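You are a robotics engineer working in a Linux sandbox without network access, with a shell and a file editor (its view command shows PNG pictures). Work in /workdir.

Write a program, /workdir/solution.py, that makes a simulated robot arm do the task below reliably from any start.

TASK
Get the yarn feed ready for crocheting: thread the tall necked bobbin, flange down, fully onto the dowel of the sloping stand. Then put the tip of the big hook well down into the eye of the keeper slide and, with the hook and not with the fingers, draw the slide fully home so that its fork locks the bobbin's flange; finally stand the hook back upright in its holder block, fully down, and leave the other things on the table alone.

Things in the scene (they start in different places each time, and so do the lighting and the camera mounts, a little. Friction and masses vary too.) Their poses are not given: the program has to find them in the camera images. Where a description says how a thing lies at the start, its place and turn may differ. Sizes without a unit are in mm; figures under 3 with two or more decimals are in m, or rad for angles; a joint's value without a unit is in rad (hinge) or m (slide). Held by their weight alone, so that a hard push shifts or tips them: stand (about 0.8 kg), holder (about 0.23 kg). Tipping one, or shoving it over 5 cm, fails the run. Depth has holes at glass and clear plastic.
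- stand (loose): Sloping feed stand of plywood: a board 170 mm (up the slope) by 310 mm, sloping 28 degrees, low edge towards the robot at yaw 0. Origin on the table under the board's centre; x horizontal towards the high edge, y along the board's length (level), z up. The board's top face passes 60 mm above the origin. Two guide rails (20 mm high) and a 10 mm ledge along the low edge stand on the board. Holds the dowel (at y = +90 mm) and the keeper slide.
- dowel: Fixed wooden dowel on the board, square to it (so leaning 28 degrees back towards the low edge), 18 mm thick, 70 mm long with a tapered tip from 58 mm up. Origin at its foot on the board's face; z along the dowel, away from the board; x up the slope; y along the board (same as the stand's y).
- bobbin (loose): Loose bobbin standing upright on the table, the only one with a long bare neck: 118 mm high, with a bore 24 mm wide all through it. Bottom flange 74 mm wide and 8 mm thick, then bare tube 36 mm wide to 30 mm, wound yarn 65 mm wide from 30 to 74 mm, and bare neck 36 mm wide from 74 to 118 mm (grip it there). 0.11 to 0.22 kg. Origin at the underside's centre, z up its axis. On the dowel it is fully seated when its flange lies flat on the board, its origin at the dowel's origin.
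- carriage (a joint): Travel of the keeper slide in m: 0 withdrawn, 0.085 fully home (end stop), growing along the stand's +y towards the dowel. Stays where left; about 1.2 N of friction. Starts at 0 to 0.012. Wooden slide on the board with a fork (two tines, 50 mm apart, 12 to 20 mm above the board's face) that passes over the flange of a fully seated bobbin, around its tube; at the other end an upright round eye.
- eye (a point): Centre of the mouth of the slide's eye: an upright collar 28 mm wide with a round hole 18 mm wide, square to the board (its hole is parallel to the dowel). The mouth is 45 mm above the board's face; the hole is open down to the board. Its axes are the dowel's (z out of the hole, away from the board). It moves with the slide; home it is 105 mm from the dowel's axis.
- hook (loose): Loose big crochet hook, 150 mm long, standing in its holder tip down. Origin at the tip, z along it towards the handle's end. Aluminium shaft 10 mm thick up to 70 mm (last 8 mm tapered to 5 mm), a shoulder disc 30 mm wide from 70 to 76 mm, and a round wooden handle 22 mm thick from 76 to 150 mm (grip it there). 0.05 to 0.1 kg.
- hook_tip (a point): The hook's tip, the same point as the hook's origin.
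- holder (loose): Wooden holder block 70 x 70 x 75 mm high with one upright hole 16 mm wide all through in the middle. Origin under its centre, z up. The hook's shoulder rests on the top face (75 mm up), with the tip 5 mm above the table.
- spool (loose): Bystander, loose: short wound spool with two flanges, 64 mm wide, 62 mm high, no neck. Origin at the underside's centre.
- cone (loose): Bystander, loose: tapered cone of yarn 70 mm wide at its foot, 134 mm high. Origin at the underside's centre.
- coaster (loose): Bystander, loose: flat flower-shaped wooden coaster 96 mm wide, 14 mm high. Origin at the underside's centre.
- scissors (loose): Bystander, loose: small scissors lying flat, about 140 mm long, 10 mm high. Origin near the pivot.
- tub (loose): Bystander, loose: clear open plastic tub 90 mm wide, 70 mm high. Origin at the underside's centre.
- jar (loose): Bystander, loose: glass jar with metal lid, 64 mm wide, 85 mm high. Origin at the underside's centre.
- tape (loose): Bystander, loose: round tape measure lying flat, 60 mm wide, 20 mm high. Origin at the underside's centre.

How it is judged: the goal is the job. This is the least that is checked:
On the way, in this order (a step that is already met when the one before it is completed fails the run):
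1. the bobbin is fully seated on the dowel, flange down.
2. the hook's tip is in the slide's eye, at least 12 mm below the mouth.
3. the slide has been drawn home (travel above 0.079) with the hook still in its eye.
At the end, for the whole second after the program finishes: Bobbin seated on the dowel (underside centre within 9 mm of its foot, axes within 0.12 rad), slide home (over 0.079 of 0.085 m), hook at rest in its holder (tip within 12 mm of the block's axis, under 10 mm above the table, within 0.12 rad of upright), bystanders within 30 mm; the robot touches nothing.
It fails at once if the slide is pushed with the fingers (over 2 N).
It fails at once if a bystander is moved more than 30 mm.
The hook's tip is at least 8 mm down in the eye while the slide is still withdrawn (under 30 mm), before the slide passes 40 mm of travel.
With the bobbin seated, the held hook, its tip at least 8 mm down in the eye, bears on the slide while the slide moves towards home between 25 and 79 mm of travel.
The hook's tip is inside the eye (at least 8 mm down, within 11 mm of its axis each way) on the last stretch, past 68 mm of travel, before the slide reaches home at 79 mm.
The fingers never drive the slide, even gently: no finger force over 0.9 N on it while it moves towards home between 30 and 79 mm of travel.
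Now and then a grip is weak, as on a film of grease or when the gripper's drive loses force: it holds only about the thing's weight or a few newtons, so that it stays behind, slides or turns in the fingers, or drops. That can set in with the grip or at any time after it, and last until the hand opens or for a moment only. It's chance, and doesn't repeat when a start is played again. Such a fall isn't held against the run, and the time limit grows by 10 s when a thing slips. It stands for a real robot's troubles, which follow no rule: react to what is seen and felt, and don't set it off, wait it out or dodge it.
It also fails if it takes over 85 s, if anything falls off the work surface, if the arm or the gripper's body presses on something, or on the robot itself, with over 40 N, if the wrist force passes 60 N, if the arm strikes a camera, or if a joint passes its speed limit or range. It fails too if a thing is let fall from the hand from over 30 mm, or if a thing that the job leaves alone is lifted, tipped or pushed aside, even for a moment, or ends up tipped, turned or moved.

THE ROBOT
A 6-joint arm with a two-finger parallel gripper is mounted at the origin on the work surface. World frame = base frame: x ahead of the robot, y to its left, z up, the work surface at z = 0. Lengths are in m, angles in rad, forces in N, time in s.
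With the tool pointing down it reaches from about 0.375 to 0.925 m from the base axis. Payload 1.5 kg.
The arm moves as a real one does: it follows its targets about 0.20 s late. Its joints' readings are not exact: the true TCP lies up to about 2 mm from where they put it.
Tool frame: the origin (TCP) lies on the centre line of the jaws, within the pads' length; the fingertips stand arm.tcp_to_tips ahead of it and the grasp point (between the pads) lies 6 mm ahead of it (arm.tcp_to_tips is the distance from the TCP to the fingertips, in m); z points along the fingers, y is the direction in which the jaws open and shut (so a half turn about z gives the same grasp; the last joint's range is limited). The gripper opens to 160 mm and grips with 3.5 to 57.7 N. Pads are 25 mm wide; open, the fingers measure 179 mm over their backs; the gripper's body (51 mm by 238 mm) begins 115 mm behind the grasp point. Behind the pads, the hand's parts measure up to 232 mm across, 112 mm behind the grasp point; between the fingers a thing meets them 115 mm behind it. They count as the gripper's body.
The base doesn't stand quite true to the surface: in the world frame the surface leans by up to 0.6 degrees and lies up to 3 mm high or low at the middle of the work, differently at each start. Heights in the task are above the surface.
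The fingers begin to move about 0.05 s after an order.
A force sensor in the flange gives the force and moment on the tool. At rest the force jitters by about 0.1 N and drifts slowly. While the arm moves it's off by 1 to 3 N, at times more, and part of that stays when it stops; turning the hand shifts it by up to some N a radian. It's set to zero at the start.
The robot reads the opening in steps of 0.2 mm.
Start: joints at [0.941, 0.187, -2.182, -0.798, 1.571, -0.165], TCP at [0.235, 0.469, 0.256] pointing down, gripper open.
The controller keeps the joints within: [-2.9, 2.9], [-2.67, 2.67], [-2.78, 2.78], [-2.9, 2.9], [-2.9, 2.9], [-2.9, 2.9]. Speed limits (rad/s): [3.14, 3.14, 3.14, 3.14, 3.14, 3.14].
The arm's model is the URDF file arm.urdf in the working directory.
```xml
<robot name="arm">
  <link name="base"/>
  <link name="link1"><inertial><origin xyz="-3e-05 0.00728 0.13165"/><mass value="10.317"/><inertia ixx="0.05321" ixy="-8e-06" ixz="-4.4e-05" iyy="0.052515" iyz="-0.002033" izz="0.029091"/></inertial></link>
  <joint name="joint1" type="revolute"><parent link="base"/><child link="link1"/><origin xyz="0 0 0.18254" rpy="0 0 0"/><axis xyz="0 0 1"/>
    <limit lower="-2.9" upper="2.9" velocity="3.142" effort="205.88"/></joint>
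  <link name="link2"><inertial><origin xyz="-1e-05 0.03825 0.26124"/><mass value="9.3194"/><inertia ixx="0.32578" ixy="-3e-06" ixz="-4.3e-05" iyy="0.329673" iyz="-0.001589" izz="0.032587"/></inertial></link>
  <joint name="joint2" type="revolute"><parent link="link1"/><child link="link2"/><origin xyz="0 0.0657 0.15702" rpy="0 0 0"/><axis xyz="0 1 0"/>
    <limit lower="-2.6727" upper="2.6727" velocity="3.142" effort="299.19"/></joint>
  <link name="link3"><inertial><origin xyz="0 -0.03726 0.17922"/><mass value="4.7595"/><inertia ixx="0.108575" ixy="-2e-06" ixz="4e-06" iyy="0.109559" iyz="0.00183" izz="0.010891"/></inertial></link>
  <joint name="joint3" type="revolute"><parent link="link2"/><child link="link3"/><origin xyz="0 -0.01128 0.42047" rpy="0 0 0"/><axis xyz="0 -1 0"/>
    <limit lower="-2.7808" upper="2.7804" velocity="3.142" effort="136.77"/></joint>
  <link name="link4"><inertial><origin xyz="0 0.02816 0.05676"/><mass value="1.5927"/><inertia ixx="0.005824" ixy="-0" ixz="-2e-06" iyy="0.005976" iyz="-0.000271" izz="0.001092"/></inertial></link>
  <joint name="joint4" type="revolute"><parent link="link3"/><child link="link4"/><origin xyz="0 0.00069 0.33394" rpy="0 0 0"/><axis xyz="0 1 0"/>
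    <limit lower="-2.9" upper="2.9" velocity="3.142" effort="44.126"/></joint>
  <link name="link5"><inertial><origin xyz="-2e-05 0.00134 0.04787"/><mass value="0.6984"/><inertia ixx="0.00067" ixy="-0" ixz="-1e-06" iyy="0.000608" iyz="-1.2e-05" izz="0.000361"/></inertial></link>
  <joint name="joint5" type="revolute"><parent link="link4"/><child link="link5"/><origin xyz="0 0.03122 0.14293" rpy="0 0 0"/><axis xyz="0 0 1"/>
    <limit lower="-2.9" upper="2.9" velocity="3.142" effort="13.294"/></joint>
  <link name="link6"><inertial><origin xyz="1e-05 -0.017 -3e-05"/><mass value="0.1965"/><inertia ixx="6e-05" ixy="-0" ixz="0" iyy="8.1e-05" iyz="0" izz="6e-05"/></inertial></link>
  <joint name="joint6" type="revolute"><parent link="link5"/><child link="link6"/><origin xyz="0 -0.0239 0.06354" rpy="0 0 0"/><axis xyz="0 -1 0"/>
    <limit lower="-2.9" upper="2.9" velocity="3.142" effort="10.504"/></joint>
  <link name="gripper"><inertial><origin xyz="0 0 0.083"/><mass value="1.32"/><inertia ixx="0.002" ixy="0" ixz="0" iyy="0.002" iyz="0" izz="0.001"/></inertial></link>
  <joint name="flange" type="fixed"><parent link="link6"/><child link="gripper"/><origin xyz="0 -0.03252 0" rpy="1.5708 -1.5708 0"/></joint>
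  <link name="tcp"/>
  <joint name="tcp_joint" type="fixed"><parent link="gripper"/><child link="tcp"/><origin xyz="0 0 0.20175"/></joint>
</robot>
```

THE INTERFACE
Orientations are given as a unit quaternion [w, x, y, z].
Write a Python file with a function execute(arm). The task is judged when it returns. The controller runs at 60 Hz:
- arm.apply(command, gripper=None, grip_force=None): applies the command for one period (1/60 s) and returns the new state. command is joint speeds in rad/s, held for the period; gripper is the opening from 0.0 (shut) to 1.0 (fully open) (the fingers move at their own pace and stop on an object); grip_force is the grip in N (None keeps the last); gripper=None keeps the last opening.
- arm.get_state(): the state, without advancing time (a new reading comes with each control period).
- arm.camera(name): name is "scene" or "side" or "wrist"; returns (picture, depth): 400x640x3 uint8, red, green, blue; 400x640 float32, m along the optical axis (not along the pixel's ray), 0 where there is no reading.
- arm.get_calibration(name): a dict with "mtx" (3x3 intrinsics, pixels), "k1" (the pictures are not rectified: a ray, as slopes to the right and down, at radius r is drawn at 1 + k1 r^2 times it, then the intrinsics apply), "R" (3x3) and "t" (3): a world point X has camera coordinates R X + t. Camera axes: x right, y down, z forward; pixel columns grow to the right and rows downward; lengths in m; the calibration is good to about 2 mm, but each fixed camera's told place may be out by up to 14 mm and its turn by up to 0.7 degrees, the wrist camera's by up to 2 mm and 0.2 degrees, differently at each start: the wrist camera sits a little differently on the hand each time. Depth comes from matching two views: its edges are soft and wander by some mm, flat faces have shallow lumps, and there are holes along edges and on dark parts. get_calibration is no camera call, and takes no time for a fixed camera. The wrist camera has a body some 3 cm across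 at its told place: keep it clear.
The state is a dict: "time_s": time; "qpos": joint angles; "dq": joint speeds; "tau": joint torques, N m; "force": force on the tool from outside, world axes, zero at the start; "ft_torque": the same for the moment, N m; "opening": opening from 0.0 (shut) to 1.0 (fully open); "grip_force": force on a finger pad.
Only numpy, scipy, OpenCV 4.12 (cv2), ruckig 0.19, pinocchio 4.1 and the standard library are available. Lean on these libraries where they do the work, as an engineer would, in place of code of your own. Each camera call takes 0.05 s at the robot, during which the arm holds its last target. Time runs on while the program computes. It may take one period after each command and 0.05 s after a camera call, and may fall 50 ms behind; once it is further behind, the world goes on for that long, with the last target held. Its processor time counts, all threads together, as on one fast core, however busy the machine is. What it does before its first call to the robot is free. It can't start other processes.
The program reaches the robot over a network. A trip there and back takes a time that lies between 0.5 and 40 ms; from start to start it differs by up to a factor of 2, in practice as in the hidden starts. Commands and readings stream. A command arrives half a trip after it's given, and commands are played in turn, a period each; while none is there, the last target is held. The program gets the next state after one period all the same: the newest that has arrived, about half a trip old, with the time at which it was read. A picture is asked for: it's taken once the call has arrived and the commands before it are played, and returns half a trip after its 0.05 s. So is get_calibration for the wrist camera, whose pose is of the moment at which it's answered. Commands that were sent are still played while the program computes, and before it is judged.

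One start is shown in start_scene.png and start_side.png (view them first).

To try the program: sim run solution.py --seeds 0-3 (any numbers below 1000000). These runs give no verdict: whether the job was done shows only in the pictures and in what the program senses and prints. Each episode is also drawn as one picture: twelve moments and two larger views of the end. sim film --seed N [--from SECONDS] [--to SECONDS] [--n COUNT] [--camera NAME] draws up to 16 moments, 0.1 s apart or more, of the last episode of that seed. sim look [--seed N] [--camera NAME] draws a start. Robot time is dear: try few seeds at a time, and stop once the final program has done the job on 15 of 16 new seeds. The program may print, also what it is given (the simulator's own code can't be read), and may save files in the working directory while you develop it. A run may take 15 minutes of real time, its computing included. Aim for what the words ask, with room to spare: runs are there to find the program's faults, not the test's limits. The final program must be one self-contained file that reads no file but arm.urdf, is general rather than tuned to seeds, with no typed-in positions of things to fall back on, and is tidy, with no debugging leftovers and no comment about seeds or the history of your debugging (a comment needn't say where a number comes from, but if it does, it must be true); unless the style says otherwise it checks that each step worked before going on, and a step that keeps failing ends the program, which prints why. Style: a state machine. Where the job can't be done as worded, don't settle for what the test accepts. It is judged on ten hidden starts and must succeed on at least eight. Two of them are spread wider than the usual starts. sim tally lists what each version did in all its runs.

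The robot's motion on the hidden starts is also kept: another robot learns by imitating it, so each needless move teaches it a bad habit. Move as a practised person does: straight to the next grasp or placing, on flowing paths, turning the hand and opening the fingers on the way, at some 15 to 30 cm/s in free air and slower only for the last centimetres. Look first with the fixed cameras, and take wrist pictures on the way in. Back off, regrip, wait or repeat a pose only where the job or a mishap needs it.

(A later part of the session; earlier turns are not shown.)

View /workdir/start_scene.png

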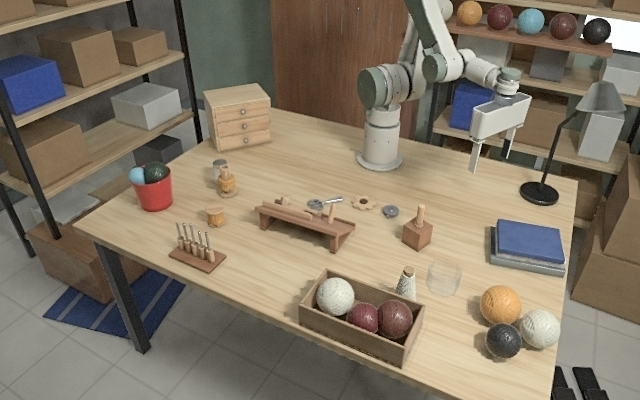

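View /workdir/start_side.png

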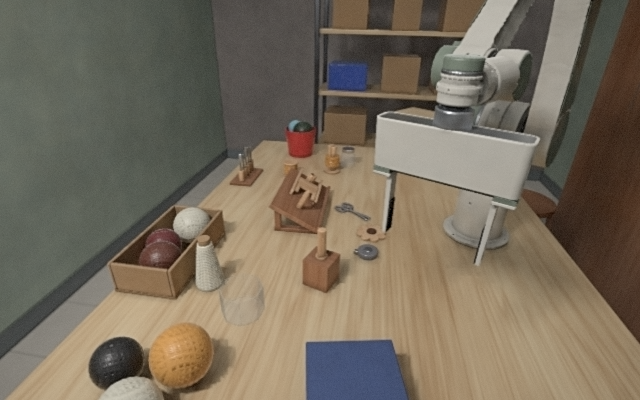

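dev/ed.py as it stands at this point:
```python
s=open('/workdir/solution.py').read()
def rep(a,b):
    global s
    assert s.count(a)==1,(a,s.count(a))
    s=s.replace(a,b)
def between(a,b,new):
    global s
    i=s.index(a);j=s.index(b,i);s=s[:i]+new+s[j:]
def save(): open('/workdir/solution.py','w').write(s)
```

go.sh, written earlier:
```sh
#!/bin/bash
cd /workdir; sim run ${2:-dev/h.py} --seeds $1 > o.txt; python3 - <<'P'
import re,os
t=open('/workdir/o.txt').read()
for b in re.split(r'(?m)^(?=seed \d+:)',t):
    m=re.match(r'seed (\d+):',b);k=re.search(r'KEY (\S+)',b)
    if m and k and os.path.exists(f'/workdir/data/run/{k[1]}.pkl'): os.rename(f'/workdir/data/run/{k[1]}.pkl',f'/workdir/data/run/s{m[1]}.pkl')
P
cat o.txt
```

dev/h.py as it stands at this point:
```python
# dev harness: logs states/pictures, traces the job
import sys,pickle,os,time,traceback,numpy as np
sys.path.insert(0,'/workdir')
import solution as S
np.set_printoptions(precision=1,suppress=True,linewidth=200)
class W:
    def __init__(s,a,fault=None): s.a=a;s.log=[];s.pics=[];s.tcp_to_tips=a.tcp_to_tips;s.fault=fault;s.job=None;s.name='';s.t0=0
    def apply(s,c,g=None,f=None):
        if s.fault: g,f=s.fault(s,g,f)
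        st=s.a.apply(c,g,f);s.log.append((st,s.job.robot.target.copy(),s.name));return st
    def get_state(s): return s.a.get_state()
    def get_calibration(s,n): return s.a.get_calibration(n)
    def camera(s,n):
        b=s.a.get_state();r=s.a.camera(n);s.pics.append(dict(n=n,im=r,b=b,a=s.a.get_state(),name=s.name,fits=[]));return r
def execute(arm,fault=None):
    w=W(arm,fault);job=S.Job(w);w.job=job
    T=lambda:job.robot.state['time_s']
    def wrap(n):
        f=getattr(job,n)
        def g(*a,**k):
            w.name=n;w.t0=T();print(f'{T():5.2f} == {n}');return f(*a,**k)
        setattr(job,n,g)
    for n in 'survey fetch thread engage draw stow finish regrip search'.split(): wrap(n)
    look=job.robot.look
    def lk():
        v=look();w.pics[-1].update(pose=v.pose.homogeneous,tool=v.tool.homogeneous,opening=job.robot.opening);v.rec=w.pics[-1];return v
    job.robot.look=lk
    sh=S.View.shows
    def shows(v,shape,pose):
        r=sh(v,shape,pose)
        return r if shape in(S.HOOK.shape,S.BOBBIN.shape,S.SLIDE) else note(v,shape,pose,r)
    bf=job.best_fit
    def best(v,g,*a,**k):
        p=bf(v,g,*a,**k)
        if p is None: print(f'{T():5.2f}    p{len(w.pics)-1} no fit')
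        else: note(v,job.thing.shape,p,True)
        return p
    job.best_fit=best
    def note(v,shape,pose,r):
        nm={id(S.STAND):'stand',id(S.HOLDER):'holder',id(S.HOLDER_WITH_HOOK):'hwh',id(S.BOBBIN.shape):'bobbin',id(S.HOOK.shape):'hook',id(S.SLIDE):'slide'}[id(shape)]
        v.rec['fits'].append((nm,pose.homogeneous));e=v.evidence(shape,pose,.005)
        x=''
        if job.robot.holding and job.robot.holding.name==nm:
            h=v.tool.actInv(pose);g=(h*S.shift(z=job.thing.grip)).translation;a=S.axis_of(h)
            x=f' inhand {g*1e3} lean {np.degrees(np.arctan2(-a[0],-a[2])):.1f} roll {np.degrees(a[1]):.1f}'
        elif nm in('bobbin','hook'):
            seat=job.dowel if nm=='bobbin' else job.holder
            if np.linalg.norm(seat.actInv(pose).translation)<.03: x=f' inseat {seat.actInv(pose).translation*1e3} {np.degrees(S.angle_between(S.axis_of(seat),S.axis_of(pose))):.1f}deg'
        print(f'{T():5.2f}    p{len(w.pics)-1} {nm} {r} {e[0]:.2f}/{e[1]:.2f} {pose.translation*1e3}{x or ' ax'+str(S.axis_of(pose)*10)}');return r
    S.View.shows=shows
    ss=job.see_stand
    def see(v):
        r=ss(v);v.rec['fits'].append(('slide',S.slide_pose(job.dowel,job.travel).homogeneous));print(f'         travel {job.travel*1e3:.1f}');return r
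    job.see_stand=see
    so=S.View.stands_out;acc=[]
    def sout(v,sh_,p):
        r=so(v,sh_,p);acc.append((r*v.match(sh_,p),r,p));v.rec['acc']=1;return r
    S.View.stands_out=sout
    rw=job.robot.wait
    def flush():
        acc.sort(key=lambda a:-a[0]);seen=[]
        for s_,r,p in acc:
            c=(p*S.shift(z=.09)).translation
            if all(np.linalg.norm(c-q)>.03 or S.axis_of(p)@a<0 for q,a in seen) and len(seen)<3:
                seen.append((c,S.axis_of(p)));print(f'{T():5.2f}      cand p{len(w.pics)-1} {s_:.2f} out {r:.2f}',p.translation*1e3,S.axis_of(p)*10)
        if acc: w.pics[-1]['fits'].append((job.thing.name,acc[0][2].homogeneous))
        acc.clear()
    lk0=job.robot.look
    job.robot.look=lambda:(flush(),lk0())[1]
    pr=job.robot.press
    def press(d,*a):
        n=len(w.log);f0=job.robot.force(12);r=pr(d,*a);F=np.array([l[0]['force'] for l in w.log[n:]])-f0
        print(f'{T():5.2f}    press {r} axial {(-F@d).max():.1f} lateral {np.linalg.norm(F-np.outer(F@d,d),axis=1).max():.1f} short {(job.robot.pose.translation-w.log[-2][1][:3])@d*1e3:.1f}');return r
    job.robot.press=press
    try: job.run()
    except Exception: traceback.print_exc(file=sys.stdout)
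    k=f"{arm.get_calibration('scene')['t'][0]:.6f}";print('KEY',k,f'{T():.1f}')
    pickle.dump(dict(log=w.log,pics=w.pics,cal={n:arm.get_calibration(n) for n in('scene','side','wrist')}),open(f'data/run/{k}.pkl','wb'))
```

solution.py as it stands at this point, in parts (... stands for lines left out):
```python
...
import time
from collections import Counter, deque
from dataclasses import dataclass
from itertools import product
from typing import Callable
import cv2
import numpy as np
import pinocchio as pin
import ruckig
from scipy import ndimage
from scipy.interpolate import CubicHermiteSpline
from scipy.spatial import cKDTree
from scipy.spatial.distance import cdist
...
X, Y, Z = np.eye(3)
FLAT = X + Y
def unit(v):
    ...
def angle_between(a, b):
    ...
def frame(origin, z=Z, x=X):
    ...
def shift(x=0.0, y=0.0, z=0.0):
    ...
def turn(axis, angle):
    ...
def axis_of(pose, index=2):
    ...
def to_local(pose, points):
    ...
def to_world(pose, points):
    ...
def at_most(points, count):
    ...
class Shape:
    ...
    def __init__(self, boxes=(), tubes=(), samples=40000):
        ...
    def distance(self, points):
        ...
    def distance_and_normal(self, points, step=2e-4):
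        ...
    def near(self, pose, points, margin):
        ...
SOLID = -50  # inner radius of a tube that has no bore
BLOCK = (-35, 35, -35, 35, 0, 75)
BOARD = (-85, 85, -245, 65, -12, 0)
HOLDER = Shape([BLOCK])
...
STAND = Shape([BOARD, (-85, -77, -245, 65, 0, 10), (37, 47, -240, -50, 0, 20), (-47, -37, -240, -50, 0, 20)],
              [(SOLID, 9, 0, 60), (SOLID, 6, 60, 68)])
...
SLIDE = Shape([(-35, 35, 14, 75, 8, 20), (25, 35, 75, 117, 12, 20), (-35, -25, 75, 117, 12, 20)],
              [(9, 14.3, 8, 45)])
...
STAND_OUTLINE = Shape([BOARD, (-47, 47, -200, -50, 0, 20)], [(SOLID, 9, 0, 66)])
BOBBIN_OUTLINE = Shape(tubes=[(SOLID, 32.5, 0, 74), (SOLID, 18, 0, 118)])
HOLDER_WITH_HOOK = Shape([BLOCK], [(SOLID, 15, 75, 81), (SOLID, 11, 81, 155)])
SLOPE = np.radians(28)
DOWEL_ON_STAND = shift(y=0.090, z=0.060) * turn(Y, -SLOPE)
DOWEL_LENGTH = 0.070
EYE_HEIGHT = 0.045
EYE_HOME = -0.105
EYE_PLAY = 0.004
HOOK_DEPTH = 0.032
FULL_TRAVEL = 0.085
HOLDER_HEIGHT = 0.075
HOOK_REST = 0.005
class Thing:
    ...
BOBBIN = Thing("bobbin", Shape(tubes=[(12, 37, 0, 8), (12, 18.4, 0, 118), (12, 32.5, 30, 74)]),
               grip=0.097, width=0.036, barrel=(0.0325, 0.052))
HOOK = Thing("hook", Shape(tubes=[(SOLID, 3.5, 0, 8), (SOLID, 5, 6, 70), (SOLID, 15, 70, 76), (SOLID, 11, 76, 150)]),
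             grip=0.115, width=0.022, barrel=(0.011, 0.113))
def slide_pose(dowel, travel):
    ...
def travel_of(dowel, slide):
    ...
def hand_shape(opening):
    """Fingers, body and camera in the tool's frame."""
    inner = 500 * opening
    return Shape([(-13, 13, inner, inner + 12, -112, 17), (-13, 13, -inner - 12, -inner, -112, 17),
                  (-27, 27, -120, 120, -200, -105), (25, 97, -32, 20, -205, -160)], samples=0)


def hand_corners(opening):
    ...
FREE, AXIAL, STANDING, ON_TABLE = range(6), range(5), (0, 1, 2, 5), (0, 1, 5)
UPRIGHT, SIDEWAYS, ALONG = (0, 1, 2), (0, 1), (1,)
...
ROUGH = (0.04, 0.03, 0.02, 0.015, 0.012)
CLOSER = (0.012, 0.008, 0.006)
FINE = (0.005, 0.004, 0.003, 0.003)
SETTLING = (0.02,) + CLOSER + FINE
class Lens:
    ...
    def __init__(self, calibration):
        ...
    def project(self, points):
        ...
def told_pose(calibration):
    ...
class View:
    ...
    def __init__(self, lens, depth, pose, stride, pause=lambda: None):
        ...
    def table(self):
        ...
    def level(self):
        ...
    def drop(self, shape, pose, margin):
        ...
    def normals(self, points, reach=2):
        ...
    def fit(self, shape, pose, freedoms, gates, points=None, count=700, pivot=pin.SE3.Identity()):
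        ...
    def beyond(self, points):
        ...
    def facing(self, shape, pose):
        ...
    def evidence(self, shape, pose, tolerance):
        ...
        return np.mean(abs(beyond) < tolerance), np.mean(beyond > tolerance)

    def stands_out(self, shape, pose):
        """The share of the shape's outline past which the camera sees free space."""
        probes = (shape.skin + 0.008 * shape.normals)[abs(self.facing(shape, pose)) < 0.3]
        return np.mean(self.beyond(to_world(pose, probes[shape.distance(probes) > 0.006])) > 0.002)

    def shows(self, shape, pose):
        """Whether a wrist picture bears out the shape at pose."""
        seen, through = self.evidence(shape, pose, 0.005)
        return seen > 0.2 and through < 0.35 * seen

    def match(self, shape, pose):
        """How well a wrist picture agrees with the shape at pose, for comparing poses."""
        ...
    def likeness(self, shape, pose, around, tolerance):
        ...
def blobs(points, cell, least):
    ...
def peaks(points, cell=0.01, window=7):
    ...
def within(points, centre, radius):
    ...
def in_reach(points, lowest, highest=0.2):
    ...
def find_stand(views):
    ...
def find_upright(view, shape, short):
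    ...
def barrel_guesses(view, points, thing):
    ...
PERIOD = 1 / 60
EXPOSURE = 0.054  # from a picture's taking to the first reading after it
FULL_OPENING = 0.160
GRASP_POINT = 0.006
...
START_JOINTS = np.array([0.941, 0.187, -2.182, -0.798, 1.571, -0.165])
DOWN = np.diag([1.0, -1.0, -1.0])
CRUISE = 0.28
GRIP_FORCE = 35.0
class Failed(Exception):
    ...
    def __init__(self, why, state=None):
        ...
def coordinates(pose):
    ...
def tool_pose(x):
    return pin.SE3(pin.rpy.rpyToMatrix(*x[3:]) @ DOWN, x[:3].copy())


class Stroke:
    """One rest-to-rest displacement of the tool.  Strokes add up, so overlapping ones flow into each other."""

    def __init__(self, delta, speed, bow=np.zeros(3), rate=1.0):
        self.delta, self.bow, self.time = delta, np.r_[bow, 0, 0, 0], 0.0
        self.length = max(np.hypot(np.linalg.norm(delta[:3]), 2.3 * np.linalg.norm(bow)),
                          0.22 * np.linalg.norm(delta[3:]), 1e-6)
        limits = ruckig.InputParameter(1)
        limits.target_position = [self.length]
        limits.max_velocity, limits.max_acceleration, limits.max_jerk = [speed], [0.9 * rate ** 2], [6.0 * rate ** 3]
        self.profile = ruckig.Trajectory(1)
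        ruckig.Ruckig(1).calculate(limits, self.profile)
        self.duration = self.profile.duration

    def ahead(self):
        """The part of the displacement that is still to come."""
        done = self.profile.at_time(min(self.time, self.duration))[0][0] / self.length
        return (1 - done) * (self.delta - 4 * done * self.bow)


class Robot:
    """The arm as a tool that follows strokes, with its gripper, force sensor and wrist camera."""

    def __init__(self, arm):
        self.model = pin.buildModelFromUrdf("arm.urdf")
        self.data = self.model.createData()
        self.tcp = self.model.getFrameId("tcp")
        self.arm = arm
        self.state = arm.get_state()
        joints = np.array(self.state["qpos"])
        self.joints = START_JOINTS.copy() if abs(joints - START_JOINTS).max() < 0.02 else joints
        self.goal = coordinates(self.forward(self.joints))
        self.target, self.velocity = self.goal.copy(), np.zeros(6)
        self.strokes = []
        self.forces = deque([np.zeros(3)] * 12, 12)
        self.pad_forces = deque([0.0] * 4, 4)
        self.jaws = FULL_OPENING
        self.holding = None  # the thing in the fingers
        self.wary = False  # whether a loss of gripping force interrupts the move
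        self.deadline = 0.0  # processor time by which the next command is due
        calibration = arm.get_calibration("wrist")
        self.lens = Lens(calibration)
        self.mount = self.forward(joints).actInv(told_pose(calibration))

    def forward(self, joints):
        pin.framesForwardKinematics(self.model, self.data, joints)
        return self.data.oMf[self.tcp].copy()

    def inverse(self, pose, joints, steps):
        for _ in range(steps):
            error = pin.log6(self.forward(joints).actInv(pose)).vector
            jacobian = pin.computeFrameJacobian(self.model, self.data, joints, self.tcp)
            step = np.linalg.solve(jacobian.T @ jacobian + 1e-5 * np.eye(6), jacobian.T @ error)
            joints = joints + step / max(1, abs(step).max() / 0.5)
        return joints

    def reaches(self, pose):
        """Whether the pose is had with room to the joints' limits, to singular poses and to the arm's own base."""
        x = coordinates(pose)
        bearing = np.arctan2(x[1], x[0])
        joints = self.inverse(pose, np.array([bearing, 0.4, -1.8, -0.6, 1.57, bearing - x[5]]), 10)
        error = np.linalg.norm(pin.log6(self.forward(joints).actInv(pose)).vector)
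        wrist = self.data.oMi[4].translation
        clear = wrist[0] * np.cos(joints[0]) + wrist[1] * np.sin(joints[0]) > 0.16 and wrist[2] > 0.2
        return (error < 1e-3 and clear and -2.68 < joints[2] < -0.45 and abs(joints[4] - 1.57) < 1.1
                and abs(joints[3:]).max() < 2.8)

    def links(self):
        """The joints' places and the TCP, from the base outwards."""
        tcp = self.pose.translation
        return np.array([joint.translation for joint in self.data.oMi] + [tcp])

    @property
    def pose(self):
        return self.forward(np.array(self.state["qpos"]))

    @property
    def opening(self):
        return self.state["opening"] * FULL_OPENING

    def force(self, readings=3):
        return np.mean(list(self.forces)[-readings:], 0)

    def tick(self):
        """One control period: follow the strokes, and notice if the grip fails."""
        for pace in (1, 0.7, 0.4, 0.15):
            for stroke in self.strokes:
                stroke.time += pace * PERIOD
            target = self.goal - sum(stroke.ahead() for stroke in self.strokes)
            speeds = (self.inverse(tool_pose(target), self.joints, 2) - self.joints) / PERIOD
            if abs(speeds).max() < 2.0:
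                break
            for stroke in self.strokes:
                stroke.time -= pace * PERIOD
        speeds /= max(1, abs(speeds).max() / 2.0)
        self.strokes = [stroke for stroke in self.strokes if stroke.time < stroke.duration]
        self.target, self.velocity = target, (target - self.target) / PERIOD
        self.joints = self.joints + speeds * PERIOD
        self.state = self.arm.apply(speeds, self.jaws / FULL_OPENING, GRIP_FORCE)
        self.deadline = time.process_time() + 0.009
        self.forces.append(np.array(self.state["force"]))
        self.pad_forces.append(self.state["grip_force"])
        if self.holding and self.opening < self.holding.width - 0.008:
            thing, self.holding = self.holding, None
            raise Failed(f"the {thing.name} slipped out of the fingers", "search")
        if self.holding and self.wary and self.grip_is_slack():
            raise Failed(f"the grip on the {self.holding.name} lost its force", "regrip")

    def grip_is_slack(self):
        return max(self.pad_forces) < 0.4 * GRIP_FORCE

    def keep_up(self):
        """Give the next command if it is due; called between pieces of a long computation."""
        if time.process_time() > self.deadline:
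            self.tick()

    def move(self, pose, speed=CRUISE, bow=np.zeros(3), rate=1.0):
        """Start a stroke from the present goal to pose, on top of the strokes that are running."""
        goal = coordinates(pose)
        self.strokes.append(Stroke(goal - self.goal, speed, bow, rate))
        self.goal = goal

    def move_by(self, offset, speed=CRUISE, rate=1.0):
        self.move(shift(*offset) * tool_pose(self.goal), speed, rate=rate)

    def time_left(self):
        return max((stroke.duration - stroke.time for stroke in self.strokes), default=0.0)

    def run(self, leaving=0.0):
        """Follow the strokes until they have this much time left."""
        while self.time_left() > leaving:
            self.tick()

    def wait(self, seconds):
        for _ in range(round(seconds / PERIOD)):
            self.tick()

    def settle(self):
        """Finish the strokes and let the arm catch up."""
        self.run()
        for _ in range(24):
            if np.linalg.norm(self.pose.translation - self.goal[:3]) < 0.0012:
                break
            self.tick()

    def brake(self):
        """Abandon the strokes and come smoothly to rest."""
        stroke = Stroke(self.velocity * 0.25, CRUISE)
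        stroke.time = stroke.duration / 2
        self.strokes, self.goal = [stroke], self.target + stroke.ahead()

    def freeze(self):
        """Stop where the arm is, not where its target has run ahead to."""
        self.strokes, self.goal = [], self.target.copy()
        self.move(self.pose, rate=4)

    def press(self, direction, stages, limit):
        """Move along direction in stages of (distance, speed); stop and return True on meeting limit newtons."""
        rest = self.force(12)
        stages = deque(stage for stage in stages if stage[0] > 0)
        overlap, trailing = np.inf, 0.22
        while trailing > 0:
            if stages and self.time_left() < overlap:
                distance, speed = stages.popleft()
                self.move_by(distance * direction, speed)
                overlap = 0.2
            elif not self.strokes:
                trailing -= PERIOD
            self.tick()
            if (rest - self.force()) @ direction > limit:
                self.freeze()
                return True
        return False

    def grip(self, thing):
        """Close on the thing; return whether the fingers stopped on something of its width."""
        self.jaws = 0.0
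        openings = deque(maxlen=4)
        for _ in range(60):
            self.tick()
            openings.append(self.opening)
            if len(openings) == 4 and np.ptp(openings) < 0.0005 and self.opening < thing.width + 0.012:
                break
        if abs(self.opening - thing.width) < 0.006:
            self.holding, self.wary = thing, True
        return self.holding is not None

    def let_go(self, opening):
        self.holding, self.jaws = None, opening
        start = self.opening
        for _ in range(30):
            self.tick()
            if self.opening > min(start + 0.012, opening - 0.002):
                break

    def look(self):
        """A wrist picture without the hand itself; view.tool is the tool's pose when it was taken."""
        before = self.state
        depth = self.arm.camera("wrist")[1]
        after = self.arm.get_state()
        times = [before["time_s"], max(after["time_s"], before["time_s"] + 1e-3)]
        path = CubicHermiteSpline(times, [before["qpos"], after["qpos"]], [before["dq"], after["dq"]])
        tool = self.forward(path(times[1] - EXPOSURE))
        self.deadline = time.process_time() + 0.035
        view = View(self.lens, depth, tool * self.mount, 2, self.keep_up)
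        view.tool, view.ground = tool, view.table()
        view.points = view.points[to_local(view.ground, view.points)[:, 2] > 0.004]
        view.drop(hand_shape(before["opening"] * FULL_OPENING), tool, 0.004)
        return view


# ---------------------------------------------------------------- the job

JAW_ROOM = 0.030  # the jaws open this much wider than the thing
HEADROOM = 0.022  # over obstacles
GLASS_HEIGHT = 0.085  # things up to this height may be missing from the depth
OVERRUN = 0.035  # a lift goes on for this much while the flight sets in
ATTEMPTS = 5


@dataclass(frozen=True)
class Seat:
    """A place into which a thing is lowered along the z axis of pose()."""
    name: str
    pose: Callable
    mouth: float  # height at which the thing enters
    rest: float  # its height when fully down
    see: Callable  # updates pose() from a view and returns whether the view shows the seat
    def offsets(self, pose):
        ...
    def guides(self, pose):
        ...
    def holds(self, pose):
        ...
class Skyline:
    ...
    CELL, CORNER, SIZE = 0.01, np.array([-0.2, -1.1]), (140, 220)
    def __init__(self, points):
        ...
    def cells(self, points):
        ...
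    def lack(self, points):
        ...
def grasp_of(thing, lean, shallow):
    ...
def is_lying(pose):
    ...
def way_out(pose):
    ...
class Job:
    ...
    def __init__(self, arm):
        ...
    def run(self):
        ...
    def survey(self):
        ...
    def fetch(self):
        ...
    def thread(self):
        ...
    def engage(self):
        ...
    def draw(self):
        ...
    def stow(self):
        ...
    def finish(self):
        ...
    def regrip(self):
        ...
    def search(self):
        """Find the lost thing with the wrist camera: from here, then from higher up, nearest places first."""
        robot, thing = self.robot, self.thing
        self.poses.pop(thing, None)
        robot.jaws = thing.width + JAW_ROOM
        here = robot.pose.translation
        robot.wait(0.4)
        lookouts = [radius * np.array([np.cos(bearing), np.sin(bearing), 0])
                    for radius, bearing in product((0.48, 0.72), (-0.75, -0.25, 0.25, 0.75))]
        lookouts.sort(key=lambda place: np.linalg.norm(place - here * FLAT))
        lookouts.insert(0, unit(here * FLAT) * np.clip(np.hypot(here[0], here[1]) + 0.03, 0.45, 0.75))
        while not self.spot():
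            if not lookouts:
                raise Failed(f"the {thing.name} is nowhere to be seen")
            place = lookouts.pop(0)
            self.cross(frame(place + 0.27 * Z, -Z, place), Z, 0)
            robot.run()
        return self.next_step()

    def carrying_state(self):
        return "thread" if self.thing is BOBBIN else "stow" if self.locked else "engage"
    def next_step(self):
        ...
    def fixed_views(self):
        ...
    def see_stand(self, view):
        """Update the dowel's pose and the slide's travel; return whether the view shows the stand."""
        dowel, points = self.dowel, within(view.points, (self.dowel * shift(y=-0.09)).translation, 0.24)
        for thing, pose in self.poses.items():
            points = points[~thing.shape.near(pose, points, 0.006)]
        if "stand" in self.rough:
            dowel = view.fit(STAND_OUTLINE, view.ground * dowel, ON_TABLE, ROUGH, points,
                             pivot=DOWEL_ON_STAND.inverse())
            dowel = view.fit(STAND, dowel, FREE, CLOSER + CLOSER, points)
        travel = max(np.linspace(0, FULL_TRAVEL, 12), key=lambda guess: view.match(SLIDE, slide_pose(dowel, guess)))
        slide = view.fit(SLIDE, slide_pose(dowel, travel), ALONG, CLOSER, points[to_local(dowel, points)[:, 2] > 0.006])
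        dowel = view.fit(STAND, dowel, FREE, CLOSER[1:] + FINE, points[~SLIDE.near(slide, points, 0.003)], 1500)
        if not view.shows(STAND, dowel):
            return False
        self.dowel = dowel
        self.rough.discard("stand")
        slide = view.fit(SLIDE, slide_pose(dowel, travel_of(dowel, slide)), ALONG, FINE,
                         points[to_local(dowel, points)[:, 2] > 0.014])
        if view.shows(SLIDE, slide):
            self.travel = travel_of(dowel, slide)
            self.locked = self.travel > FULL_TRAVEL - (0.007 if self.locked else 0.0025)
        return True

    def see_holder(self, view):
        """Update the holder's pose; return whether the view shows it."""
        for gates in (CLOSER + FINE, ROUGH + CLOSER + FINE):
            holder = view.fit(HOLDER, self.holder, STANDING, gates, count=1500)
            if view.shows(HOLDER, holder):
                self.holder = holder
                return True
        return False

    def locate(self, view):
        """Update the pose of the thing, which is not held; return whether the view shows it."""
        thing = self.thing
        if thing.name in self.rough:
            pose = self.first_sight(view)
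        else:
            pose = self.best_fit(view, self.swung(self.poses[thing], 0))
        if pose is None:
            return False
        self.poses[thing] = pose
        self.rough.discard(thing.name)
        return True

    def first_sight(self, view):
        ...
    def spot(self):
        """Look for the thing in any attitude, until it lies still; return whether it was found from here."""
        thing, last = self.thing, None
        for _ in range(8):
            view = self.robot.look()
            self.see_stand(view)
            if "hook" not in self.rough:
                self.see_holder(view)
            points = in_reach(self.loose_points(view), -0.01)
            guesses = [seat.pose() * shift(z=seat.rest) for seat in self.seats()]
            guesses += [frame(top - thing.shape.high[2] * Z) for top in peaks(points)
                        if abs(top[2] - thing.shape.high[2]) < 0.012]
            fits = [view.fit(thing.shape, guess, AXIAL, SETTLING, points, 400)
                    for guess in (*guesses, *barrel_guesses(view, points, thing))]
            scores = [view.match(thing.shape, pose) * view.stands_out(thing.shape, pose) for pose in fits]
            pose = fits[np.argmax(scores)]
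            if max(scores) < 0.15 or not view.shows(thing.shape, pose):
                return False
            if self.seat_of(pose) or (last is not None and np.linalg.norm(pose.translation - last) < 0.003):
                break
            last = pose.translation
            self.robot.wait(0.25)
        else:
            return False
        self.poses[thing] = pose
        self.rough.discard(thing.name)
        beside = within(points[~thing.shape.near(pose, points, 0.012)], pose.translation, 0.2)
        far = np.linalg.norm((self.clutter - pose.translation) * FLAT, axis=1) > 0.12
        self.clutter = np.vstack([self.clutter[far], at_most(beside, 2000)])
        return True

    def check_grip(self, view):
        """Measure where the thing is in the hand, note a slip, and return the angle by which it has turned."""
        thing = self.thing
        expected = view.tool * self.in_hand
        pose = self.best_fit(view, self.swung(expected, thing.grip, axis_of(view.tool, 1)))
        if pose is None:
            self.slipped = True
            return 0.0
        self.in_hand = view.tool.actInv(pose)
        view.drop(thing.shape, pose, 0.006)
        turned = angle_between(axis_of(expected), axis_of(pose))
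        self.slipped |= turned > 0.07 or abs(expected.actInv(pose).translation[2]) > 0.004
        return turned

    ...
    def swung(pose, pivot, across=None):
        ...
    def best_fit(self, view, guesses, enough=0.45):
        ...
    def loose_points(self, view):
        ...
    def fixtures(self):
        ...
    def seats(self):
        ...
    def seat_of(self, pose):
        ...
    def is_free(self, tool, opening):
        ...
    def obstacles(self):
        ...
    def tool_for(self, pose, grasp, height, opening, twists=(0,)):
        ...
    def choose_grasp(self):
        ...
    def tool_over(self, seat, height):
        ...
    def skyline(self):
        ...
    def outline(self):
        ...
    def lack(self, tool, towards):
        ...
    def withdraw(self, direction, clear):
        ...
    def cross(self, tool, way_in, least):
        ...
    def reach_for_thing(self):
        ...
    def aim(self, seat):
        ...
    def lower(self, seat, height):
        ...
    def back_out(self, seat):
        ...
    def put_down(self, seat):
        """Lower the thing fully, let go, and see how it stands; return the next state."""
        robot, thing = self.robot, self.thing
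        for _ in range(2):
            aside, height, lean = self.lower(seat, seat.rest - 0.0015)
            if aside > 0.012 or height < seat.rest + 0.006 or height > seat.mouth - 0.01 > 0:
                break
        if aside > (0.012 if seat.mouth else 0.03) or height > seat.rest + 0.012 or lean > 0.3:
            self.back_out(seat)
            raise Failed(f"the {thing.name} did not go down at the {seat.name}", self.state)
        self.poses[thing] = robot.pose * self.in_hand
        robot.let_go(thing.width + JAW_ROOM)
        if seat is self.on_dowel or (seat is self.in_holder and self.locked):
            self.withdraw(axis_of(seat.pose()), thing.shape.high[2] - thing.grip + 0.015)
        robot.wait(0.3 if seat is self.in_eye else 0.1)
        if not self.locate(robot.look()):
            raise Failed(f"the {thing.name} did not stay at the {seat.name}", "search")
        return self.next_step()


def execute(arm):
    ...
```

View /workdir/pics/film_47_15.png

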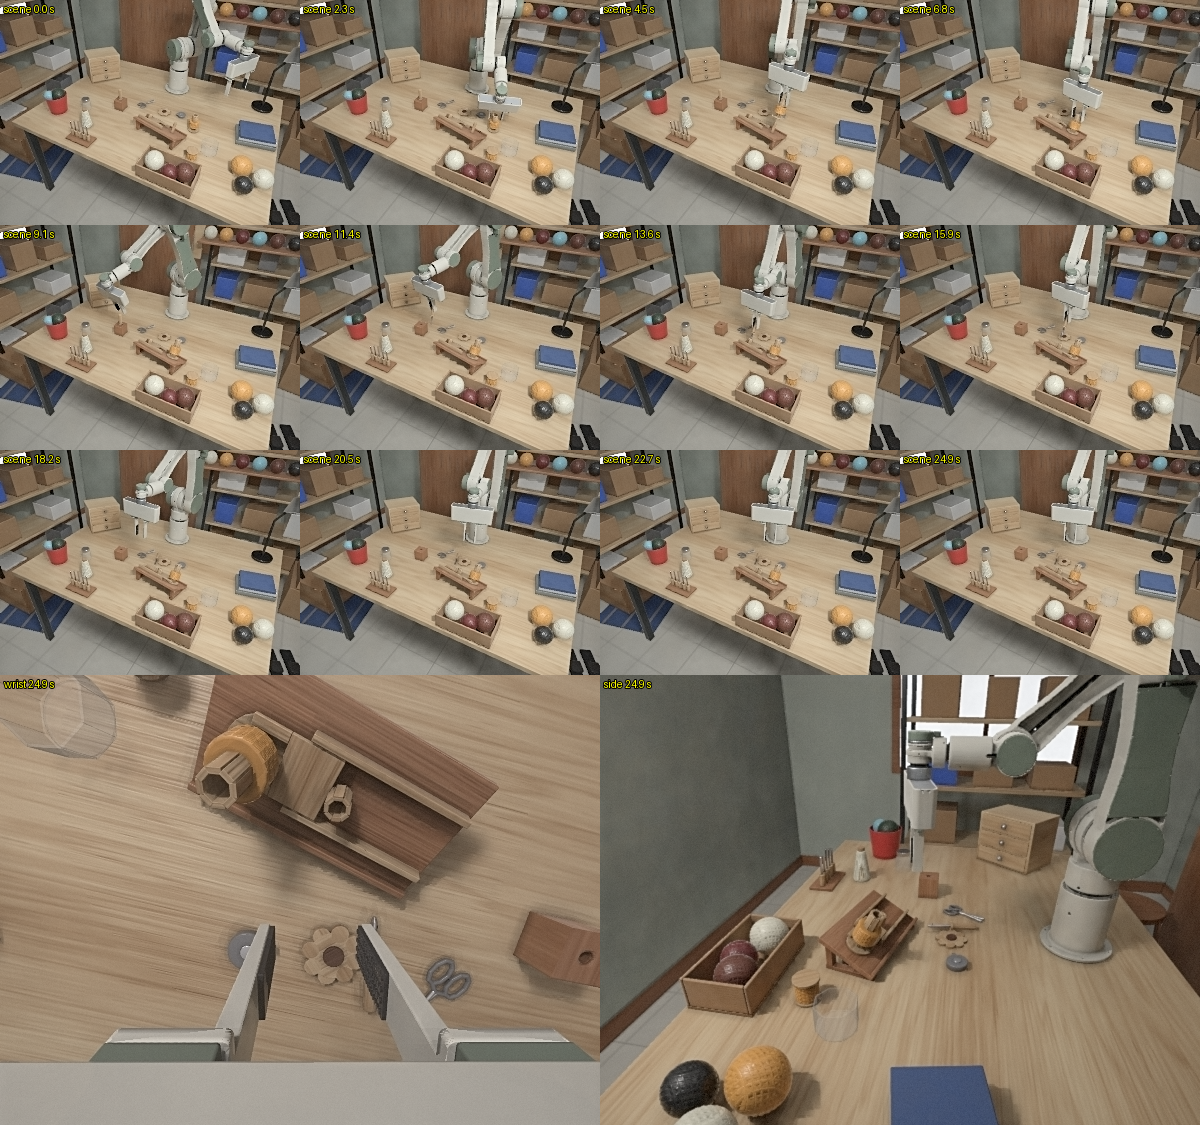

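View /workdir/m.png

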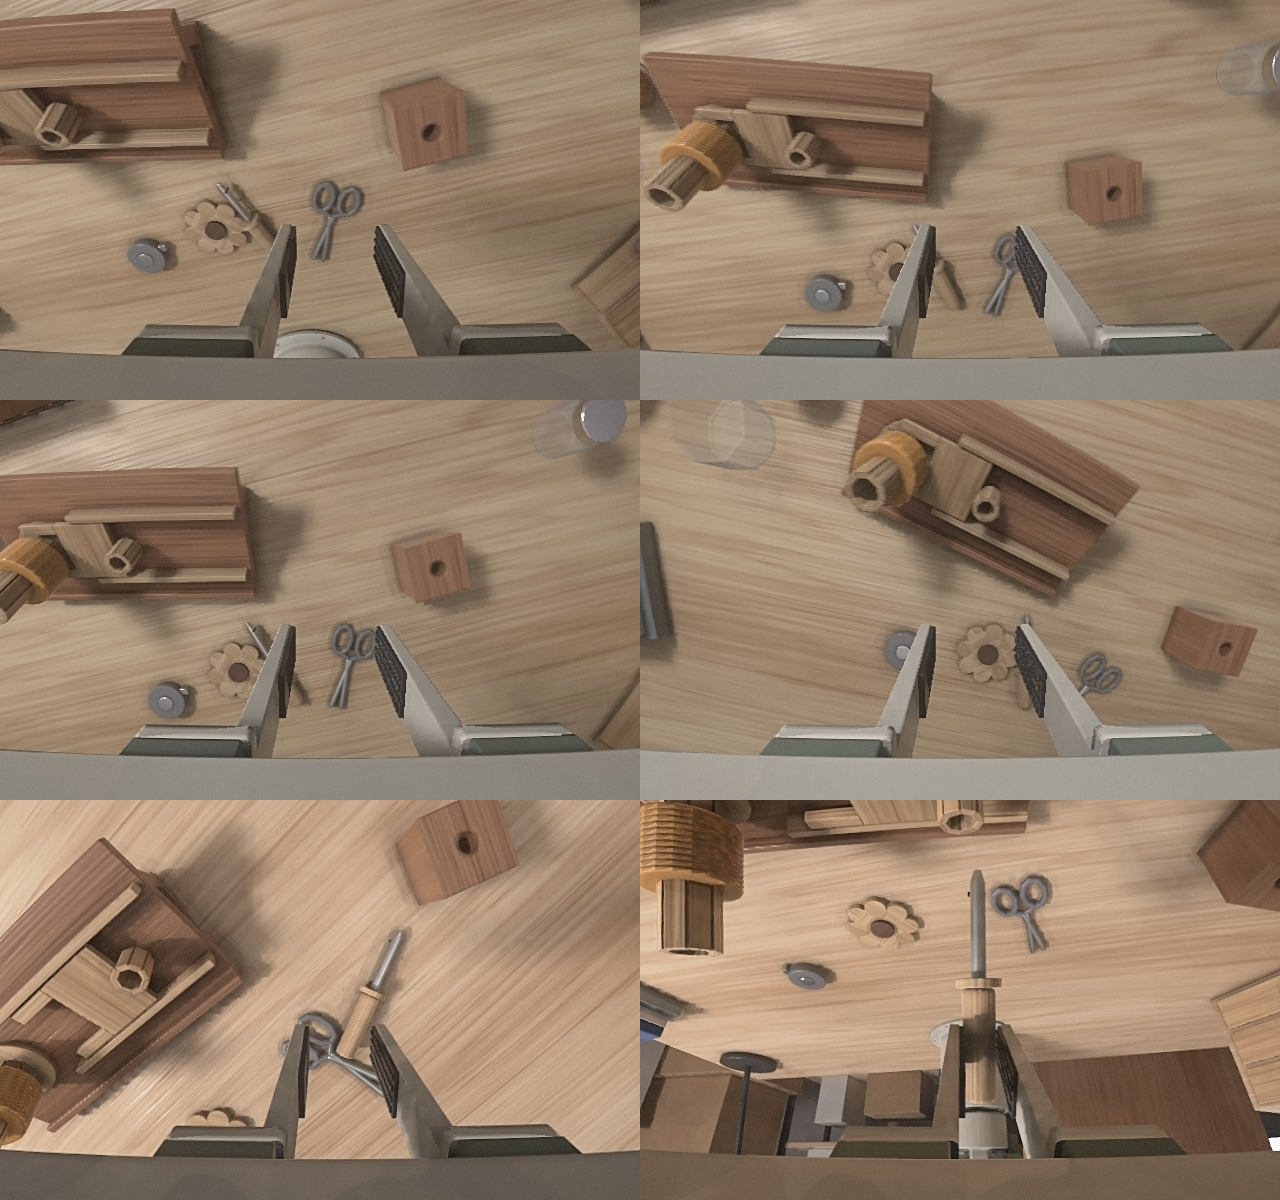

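```bash
cd /workdir; python3 - <<'E'
import sys;sys.path.insert(0,'dev')
from ed import *
rep("(25, 97, -32, 20, -205, -160)], samples=0)","(25, 97, -32, 20, -205, -160), (-45, 45, -45, 45, -290, -200)],\n                 samples=0)")
rep('"""Fingers, body and camera in the tool\'s frame."""','"""Fingers, body, camera and wrist in the tool\'s frame."""')
between('''        robot.jaws = thing.width + JAW_ROOM
        here =''','        return self.next_step()\n\n    def carrying','''        here = robot.pose.translation
        robot.jaws = FULL_OPENING if here[2] > LOOKOUT_HEIGHT else thing.width + JAW_ROOM
        robot.wait(0.4)
        lookouts = [radius * np.array([np.cos(bearing), np.sin(bearing), 0])
                    for radius, bearing in product((0.44, 0.7), (-0.8, -0.4, 0, 0.4, 0.8))]
        lookouts.sort(key=lambda place: np.linalg.norm(place - here * FLAT))
        lookouts.insert(0, unit(here * FLAT) * np.clip(np.hypot(here[0], here[1]), 0.42, 0.75))
        while not self.spot():
            if not lookouts:
                raise Failed(f"the {thing.name} is nowhere to be seen")
            place = lookouts.pop(0)
            self.cross(frame(place + LOOKOUT_HEIGHT * Z, -Z, place), Z, 0)
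            robot.run(leaving=0.3)
            robot.jaws = FULL_OPENING
            robot.settle()
''')
rep("ATTEMPTS = 5","LOOKOUT_HEIGHT = 0.22\nATTEMPTS = 5")
rep("scores = [view.match(thing.shape, pose) * view.stands_out(thing.shape, pose) for pose in fits]","scores = [self.credibility(view, pose) for pose in fits]")
rep('''    def check_grip(self''','''    def credibility(self, view, pose):
        """How likely it is that the lost thing is at pose, rather than the edge of something else."""
        shape = self.thing.shape
        if to_local(view.ground, to_world(pose, shape.skin))[:, 2].min() < -0.006:
            return 0.0
        crowded = shape.near(pose, self.clutter[self.clutter[:, 2] > 0.025], 0.03).sum() > 8
        return max(view.match(shape, pose), 0) * (view.stands_out(shape, pose) - 0.4 * crowded)

    def check_grip(self''')
between("        if not view.shows(STAND, dowel):","        slide = view.fit(SLIDE, slide_pose(dowel, travel_of",'''        if view.shows(STAND, dowel, 0.3):
            self.dowel = dowel
            self.rough.discard("stand")
        elif "stand" in self.rough or view.match(STAND, self.dowel) < -0.2:
            return False
        dowel = self.dowel
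''')
rep('''return whether the view shows the stand."""''','''return False if the stand is not where it is thought to be."""''')
rep('''    def shows(self, shape, pose):
        """Whether a wrist picture bears out the shape at pose."""''','''    def shows(self, shape, pose, least=0.2):
        """Whether a wrist picture bears out the shape at pose, showing at least this share of it."""''')
rep("seen > 0.2 and","seen > least and")
between('''        """Update the holder's pose; return''','    def locate','''        """Update the holder's pose; return False if the holder is not where it is thought to be."""
        for gates in (CLOSER + FINE, ROUGH + CLOSER + FINE):
            holder = view.fit(HOLDER, self.holder, STANDING, gates, count=1500)
            if view.shows(HOLDER, holder, 0.45):
                self.holder = holder
                return True
        return view.match(HOLDER, self.holder) > -0.2

''')
rep("and returns whether the view shows the seat","; returns False if the view contradicts it".lstrip()) 
rep("from a view ; returns","from a view; returns")
save()
h=open('dev/h.py').read()
h=h.replace("def shows(v,shape,pose):\n        r=sh(v,shape,pose)","def shows(v,shape,pose,*a):\n        r=sh(v,shape,pose,*a)")
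h=h.replace('''    so=S.View.stands_out;acc=[]
    def sout(v,sh_,p):
        r=so(v,sh_,p);acc.append((r*v.match(sh_,p),r,p));v.rec['acc']=1;return r
    S.View.stands_out=sout''','''    so=job.credibility;acc=[]
    def sout(v,p):
        r=so(v,p);acc.append((r,v.stands_out(job.thing.shape,p),p));return r
    job.credibility=sout''').replace("len(seen)<3","len(seen)<2")
open('dev/h.py','w').write(h)
E
F='travel|stand True|holder True|press False'; dev/go.sh 13 dev/f_c.py | grep -Ev "$F" | sed -n '1,2p;/FAULT/,$p'; dev/go.sh 15 dev/f_e.py | grep -Ev "$F" | sed -n '1,2p;/FAULT/,$p';  dev/go.sh 16 dev/f_d.py | grep -Ev "$F" | sed -n '1,2p;/FAULT/,$p'
```

```text
seed 13: ran (29.17 s, 0.16 s of it while the program computed)
  peaks (forces smoothed over 0.04 s; joint_speed as a share of its limit): {'wrist_N': 5.04, 'joint_speed': 0.57}
    11.57 FAULT drop
    In state 'engage': the grip on the hook lost its force; going on with 'regrip'.
    11.69 == regrip
    11.69    p10 hook True 0.80/0.06 [ 518.1 -247.4  100.2] inhand [ 3.7  1.6 22.8] lean 25.0 roll 0.1
    In state 'regrip': the hook slipped out of the fingers; going on with 'search'.
    11.97 == search
    12.81      cand p11 0.28 out 0.95 [ 462.2 -276.9    9.5] [-4.3  9.   0.8]
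    12.81      cand p11 0.02 out 0.34 [226.3 169.1  14.5] [ 9.3  3.5 -0.3]
    13.21      cand p12 0.33 out 0.95 [ 457.9 -278.9    8.8] [-4.2  9.   0.8]
    13.21      cand p12 0.03 out 0.17 [336.2 100.7  16.8] [ 0.6 10.  -0.5]
    13.35 == fetch
    14.38      cand p13 0.41 out 0.96 [ 457.3 -279.2    9.3] [-4.2  9.   0.8]
    14.38      cand p13 0.00 out 0.61 [ 476.  -356.6    4.4] [ 0.1 -0.  10. ]
    14.48    p14 hook True 0.80/0.19 [ 457.7 -276.8    9.4] ax[-4.3  9.   0.8]
    16.77    p15 hook True 0.82/0.13 [ 456.1 -275.9   24.2] inhand [-2.7  1.7 15.6] lean 77.8 roll 0.7
    16.77 == engage
    18.53    p16 hook True 0.74/0.09 [572.9 -82.7 124.2] inhand [-3.6  1.7 15.4] lean 77.9 roll 0.8
    18.53    p16 stand False 0.15/0.02 [637.9 105.6  62.4] ax[-4.6  0.5  8.9]
    19.96    p17 hook True 0.68/0.10 [606.4 -78.1  70.8] inhand [-2.7  1.9 15.6] lean 77.9 roll 0.9
    19.96 == draw
    21.71    p18 hook True 0.70/0.11 [621.1  15.9  70.6] inhand [-1.1  2.  15.9] lean 78.9 roll 2.9
    21.73    p18 stand False 0.29/0.00 [636.  110.6  61. ] ax[-4.6  0.5  8.9]
    21.74 == stow
    24.14    p19 hook True 0.78/0.08 [ 472.  -344.4  109.2] inhand [-1.6  1.8 15.8] lean 77.9 roll 0.7
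    24.14    p19 holder False 0.27/0.00 [ 476.  -356.6    1. ] ax[ 0.1 -0.  10. ]
    24.14    p19 holder False 0.27/0.00 [ 476.  -356.6    1. ] ax[ 0.1 -0.  10. ]
    26.52    press True axial 5.0 lateral 1.6 short -1.4
    26.52    p20 hook True 0.55/0.02 [ 475.9 -356.6    5.4] inhand [-2.7  1.9 15.5] lean 77.8 roll 0.6
    26.93    p21 hook True 0.56/0.04 [ 476.3 -357.1   -2. ] inseat [-0.3 -0.5 -1.4] 0.1deg
    26.93 == finish
    Done: the bobbin is seated and locked, and the hook is back in its holder.
    KEY 0.206963 27.9
seed 13 drawn, picture: /workdir/pics/film_48_13.png
1 run
seed 15: ran (26.1 s, 0.17 s of it while the program computed)
  peaks (forces smoothed over 0.04 s; joint_speed as a share of its limit): {'wrist_N': 6.74, 'joint_speed': 0.36}
    23.16 FAULT drop
    In state 'stow': the hook slipped out of the fingers; going on with 'search'.
    23.57 == search
    24.41      cand p19 0.35 out 0.79 [397.5  -5.6  16.9] [-8.4 -5.4 -0.5]
    24.41      cand p19 0.00 out 0.66 [ 459.8 -245.5    0.3] [ 0.  -0.1 10. ]
    24.60 == fetch
    Giving up in state 'fetch': the hook cannot be gripped where it is.
    KEY 0.210719 24.7
seed 15 drawn, picture: /workdir/pics/film_49_15.png
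1 run
seed 16: ran (31.7 s, 0.27 s of it while the program computed)
  peaks (forces smoothed over 0.04 s; joint_speed as a share of its limit): {'wrist_N': 12.65, 'joint_speed': 0.56}
    14.14 FAULT drop
    In state 'engage': the grip on the hook lost its force; going on with 'regrip'.
    14.26 == regrip
    14.26    p11 hook True 0.77/0.11 [539.1 -65.2 110.2] inhand [-2.1  1.2 23.2] lean 24.8 roll 0.3
    In state 'regrip': the hook slipped out of the fingers; going on with 'search'.
    14.54 == search
    15.74      cand p12 0.00 out 0.14 [372.2 299.6   7. ] [ 0.  0. 10.]
    15.74      cand p12 0.00 out 0.70 [573.7 -70.7  62. ] [-4.6  0.4  8.9]
    16.17      cand p13 0.41 out 0.90 [ 493.3 -122.1   21.8] [-7.8 -6.2 -0.5]
    16.17      cand p13 0.12 out 0.80 [ 325.6 -257.     8.8] [7.8 6.3 0.7]
    16.32 == fetch
    17.27      cand p14 0.42 out 0.92 [ 493.1 -121.6   22. ] [-7.8 -6.3 -0.5]
    17.27      cand p14 0.28 out 0.78 [ 322.5 -258.4    9.1] [7.8 6.2 0.7]
    17.27    p15 hook True 0.72/0.10 [ 494.1 -123.3   21.3] ax[-7.8 -6.3 -0.5]
    19.68    p16 hook True 0.83/0.12 [ 493.6 -123.4   36. ] inhand [-3.3  0.5 14.8] lean 67.0 roll -0.4
    19.68 == engage
    21.44    p17 hook True 0.78/0.08 [539.8 -72.9 130.1] inhand [-3.3  0.6 14.6] lean 68.0 roll -0.3
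    21.44    p17 stand False 0.20/0.03 [591.1 109.7  65.1] ax[-4.6  0.3  8.8]
    22.88    p18 hook True 0.73/0.05 [567.8 -70.3  74.7] inhand [-3.6  0.5 14.5] lean 68.1 roll -0.5
    22.88 == draw
    24.29    press True axial 5.4 lateral 2.9 short -4.0
    24.38    p19 hook True 0.71/0.05 [576.1  12.1  74.6] inhand [-3.3  0.6 14.6] lean 68.8 roll -0.3
    In state 'draw': the slide is at 82 mm; going on with 'draw'.
    24.42 == draw
    25.15    p20 hook True 0.72/0.08 [575.9  12.9  74.6] inhand [-3.3  0.5 14.7] lean 68.4 roll -1.2
    25.15 == stow
    27.23    p21 hook True 0.82/0.08 [379.9 289.8 120.4] inhand [-3.3  0.6 14.5] lean 68.1 roll -0.4
    27.23    p21 holder False 0.38/0.02 [374.  297.2   4.6] ax[ 0.  0. 10.]
    27.30    p21 holder False 0.38/0.02 [374.1 297.2   4.6] ax[ 0.  0. 10.]
    29.00    press True axial 10.4 lateral 5.9 short -3.7
    29.00    p22 hook True 0.58/0.03 [371.9 300.    9. ] inhand [-3.2  0.5 14.6] lean 68.1 roll -0.3
    29.31    p23 hook True 0.58/0.05 [371.8 299.9   9.2] inseat [0.1 0.2 7.1] 0.2deg
    29.31 == finish
    Done: the bobbin is seated and locked, and the hook is back in its holder.
    KEY 0.224775 30.3
seed 16 drawn, picture: /workdir/pics/film_50_16.png
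1 run
```

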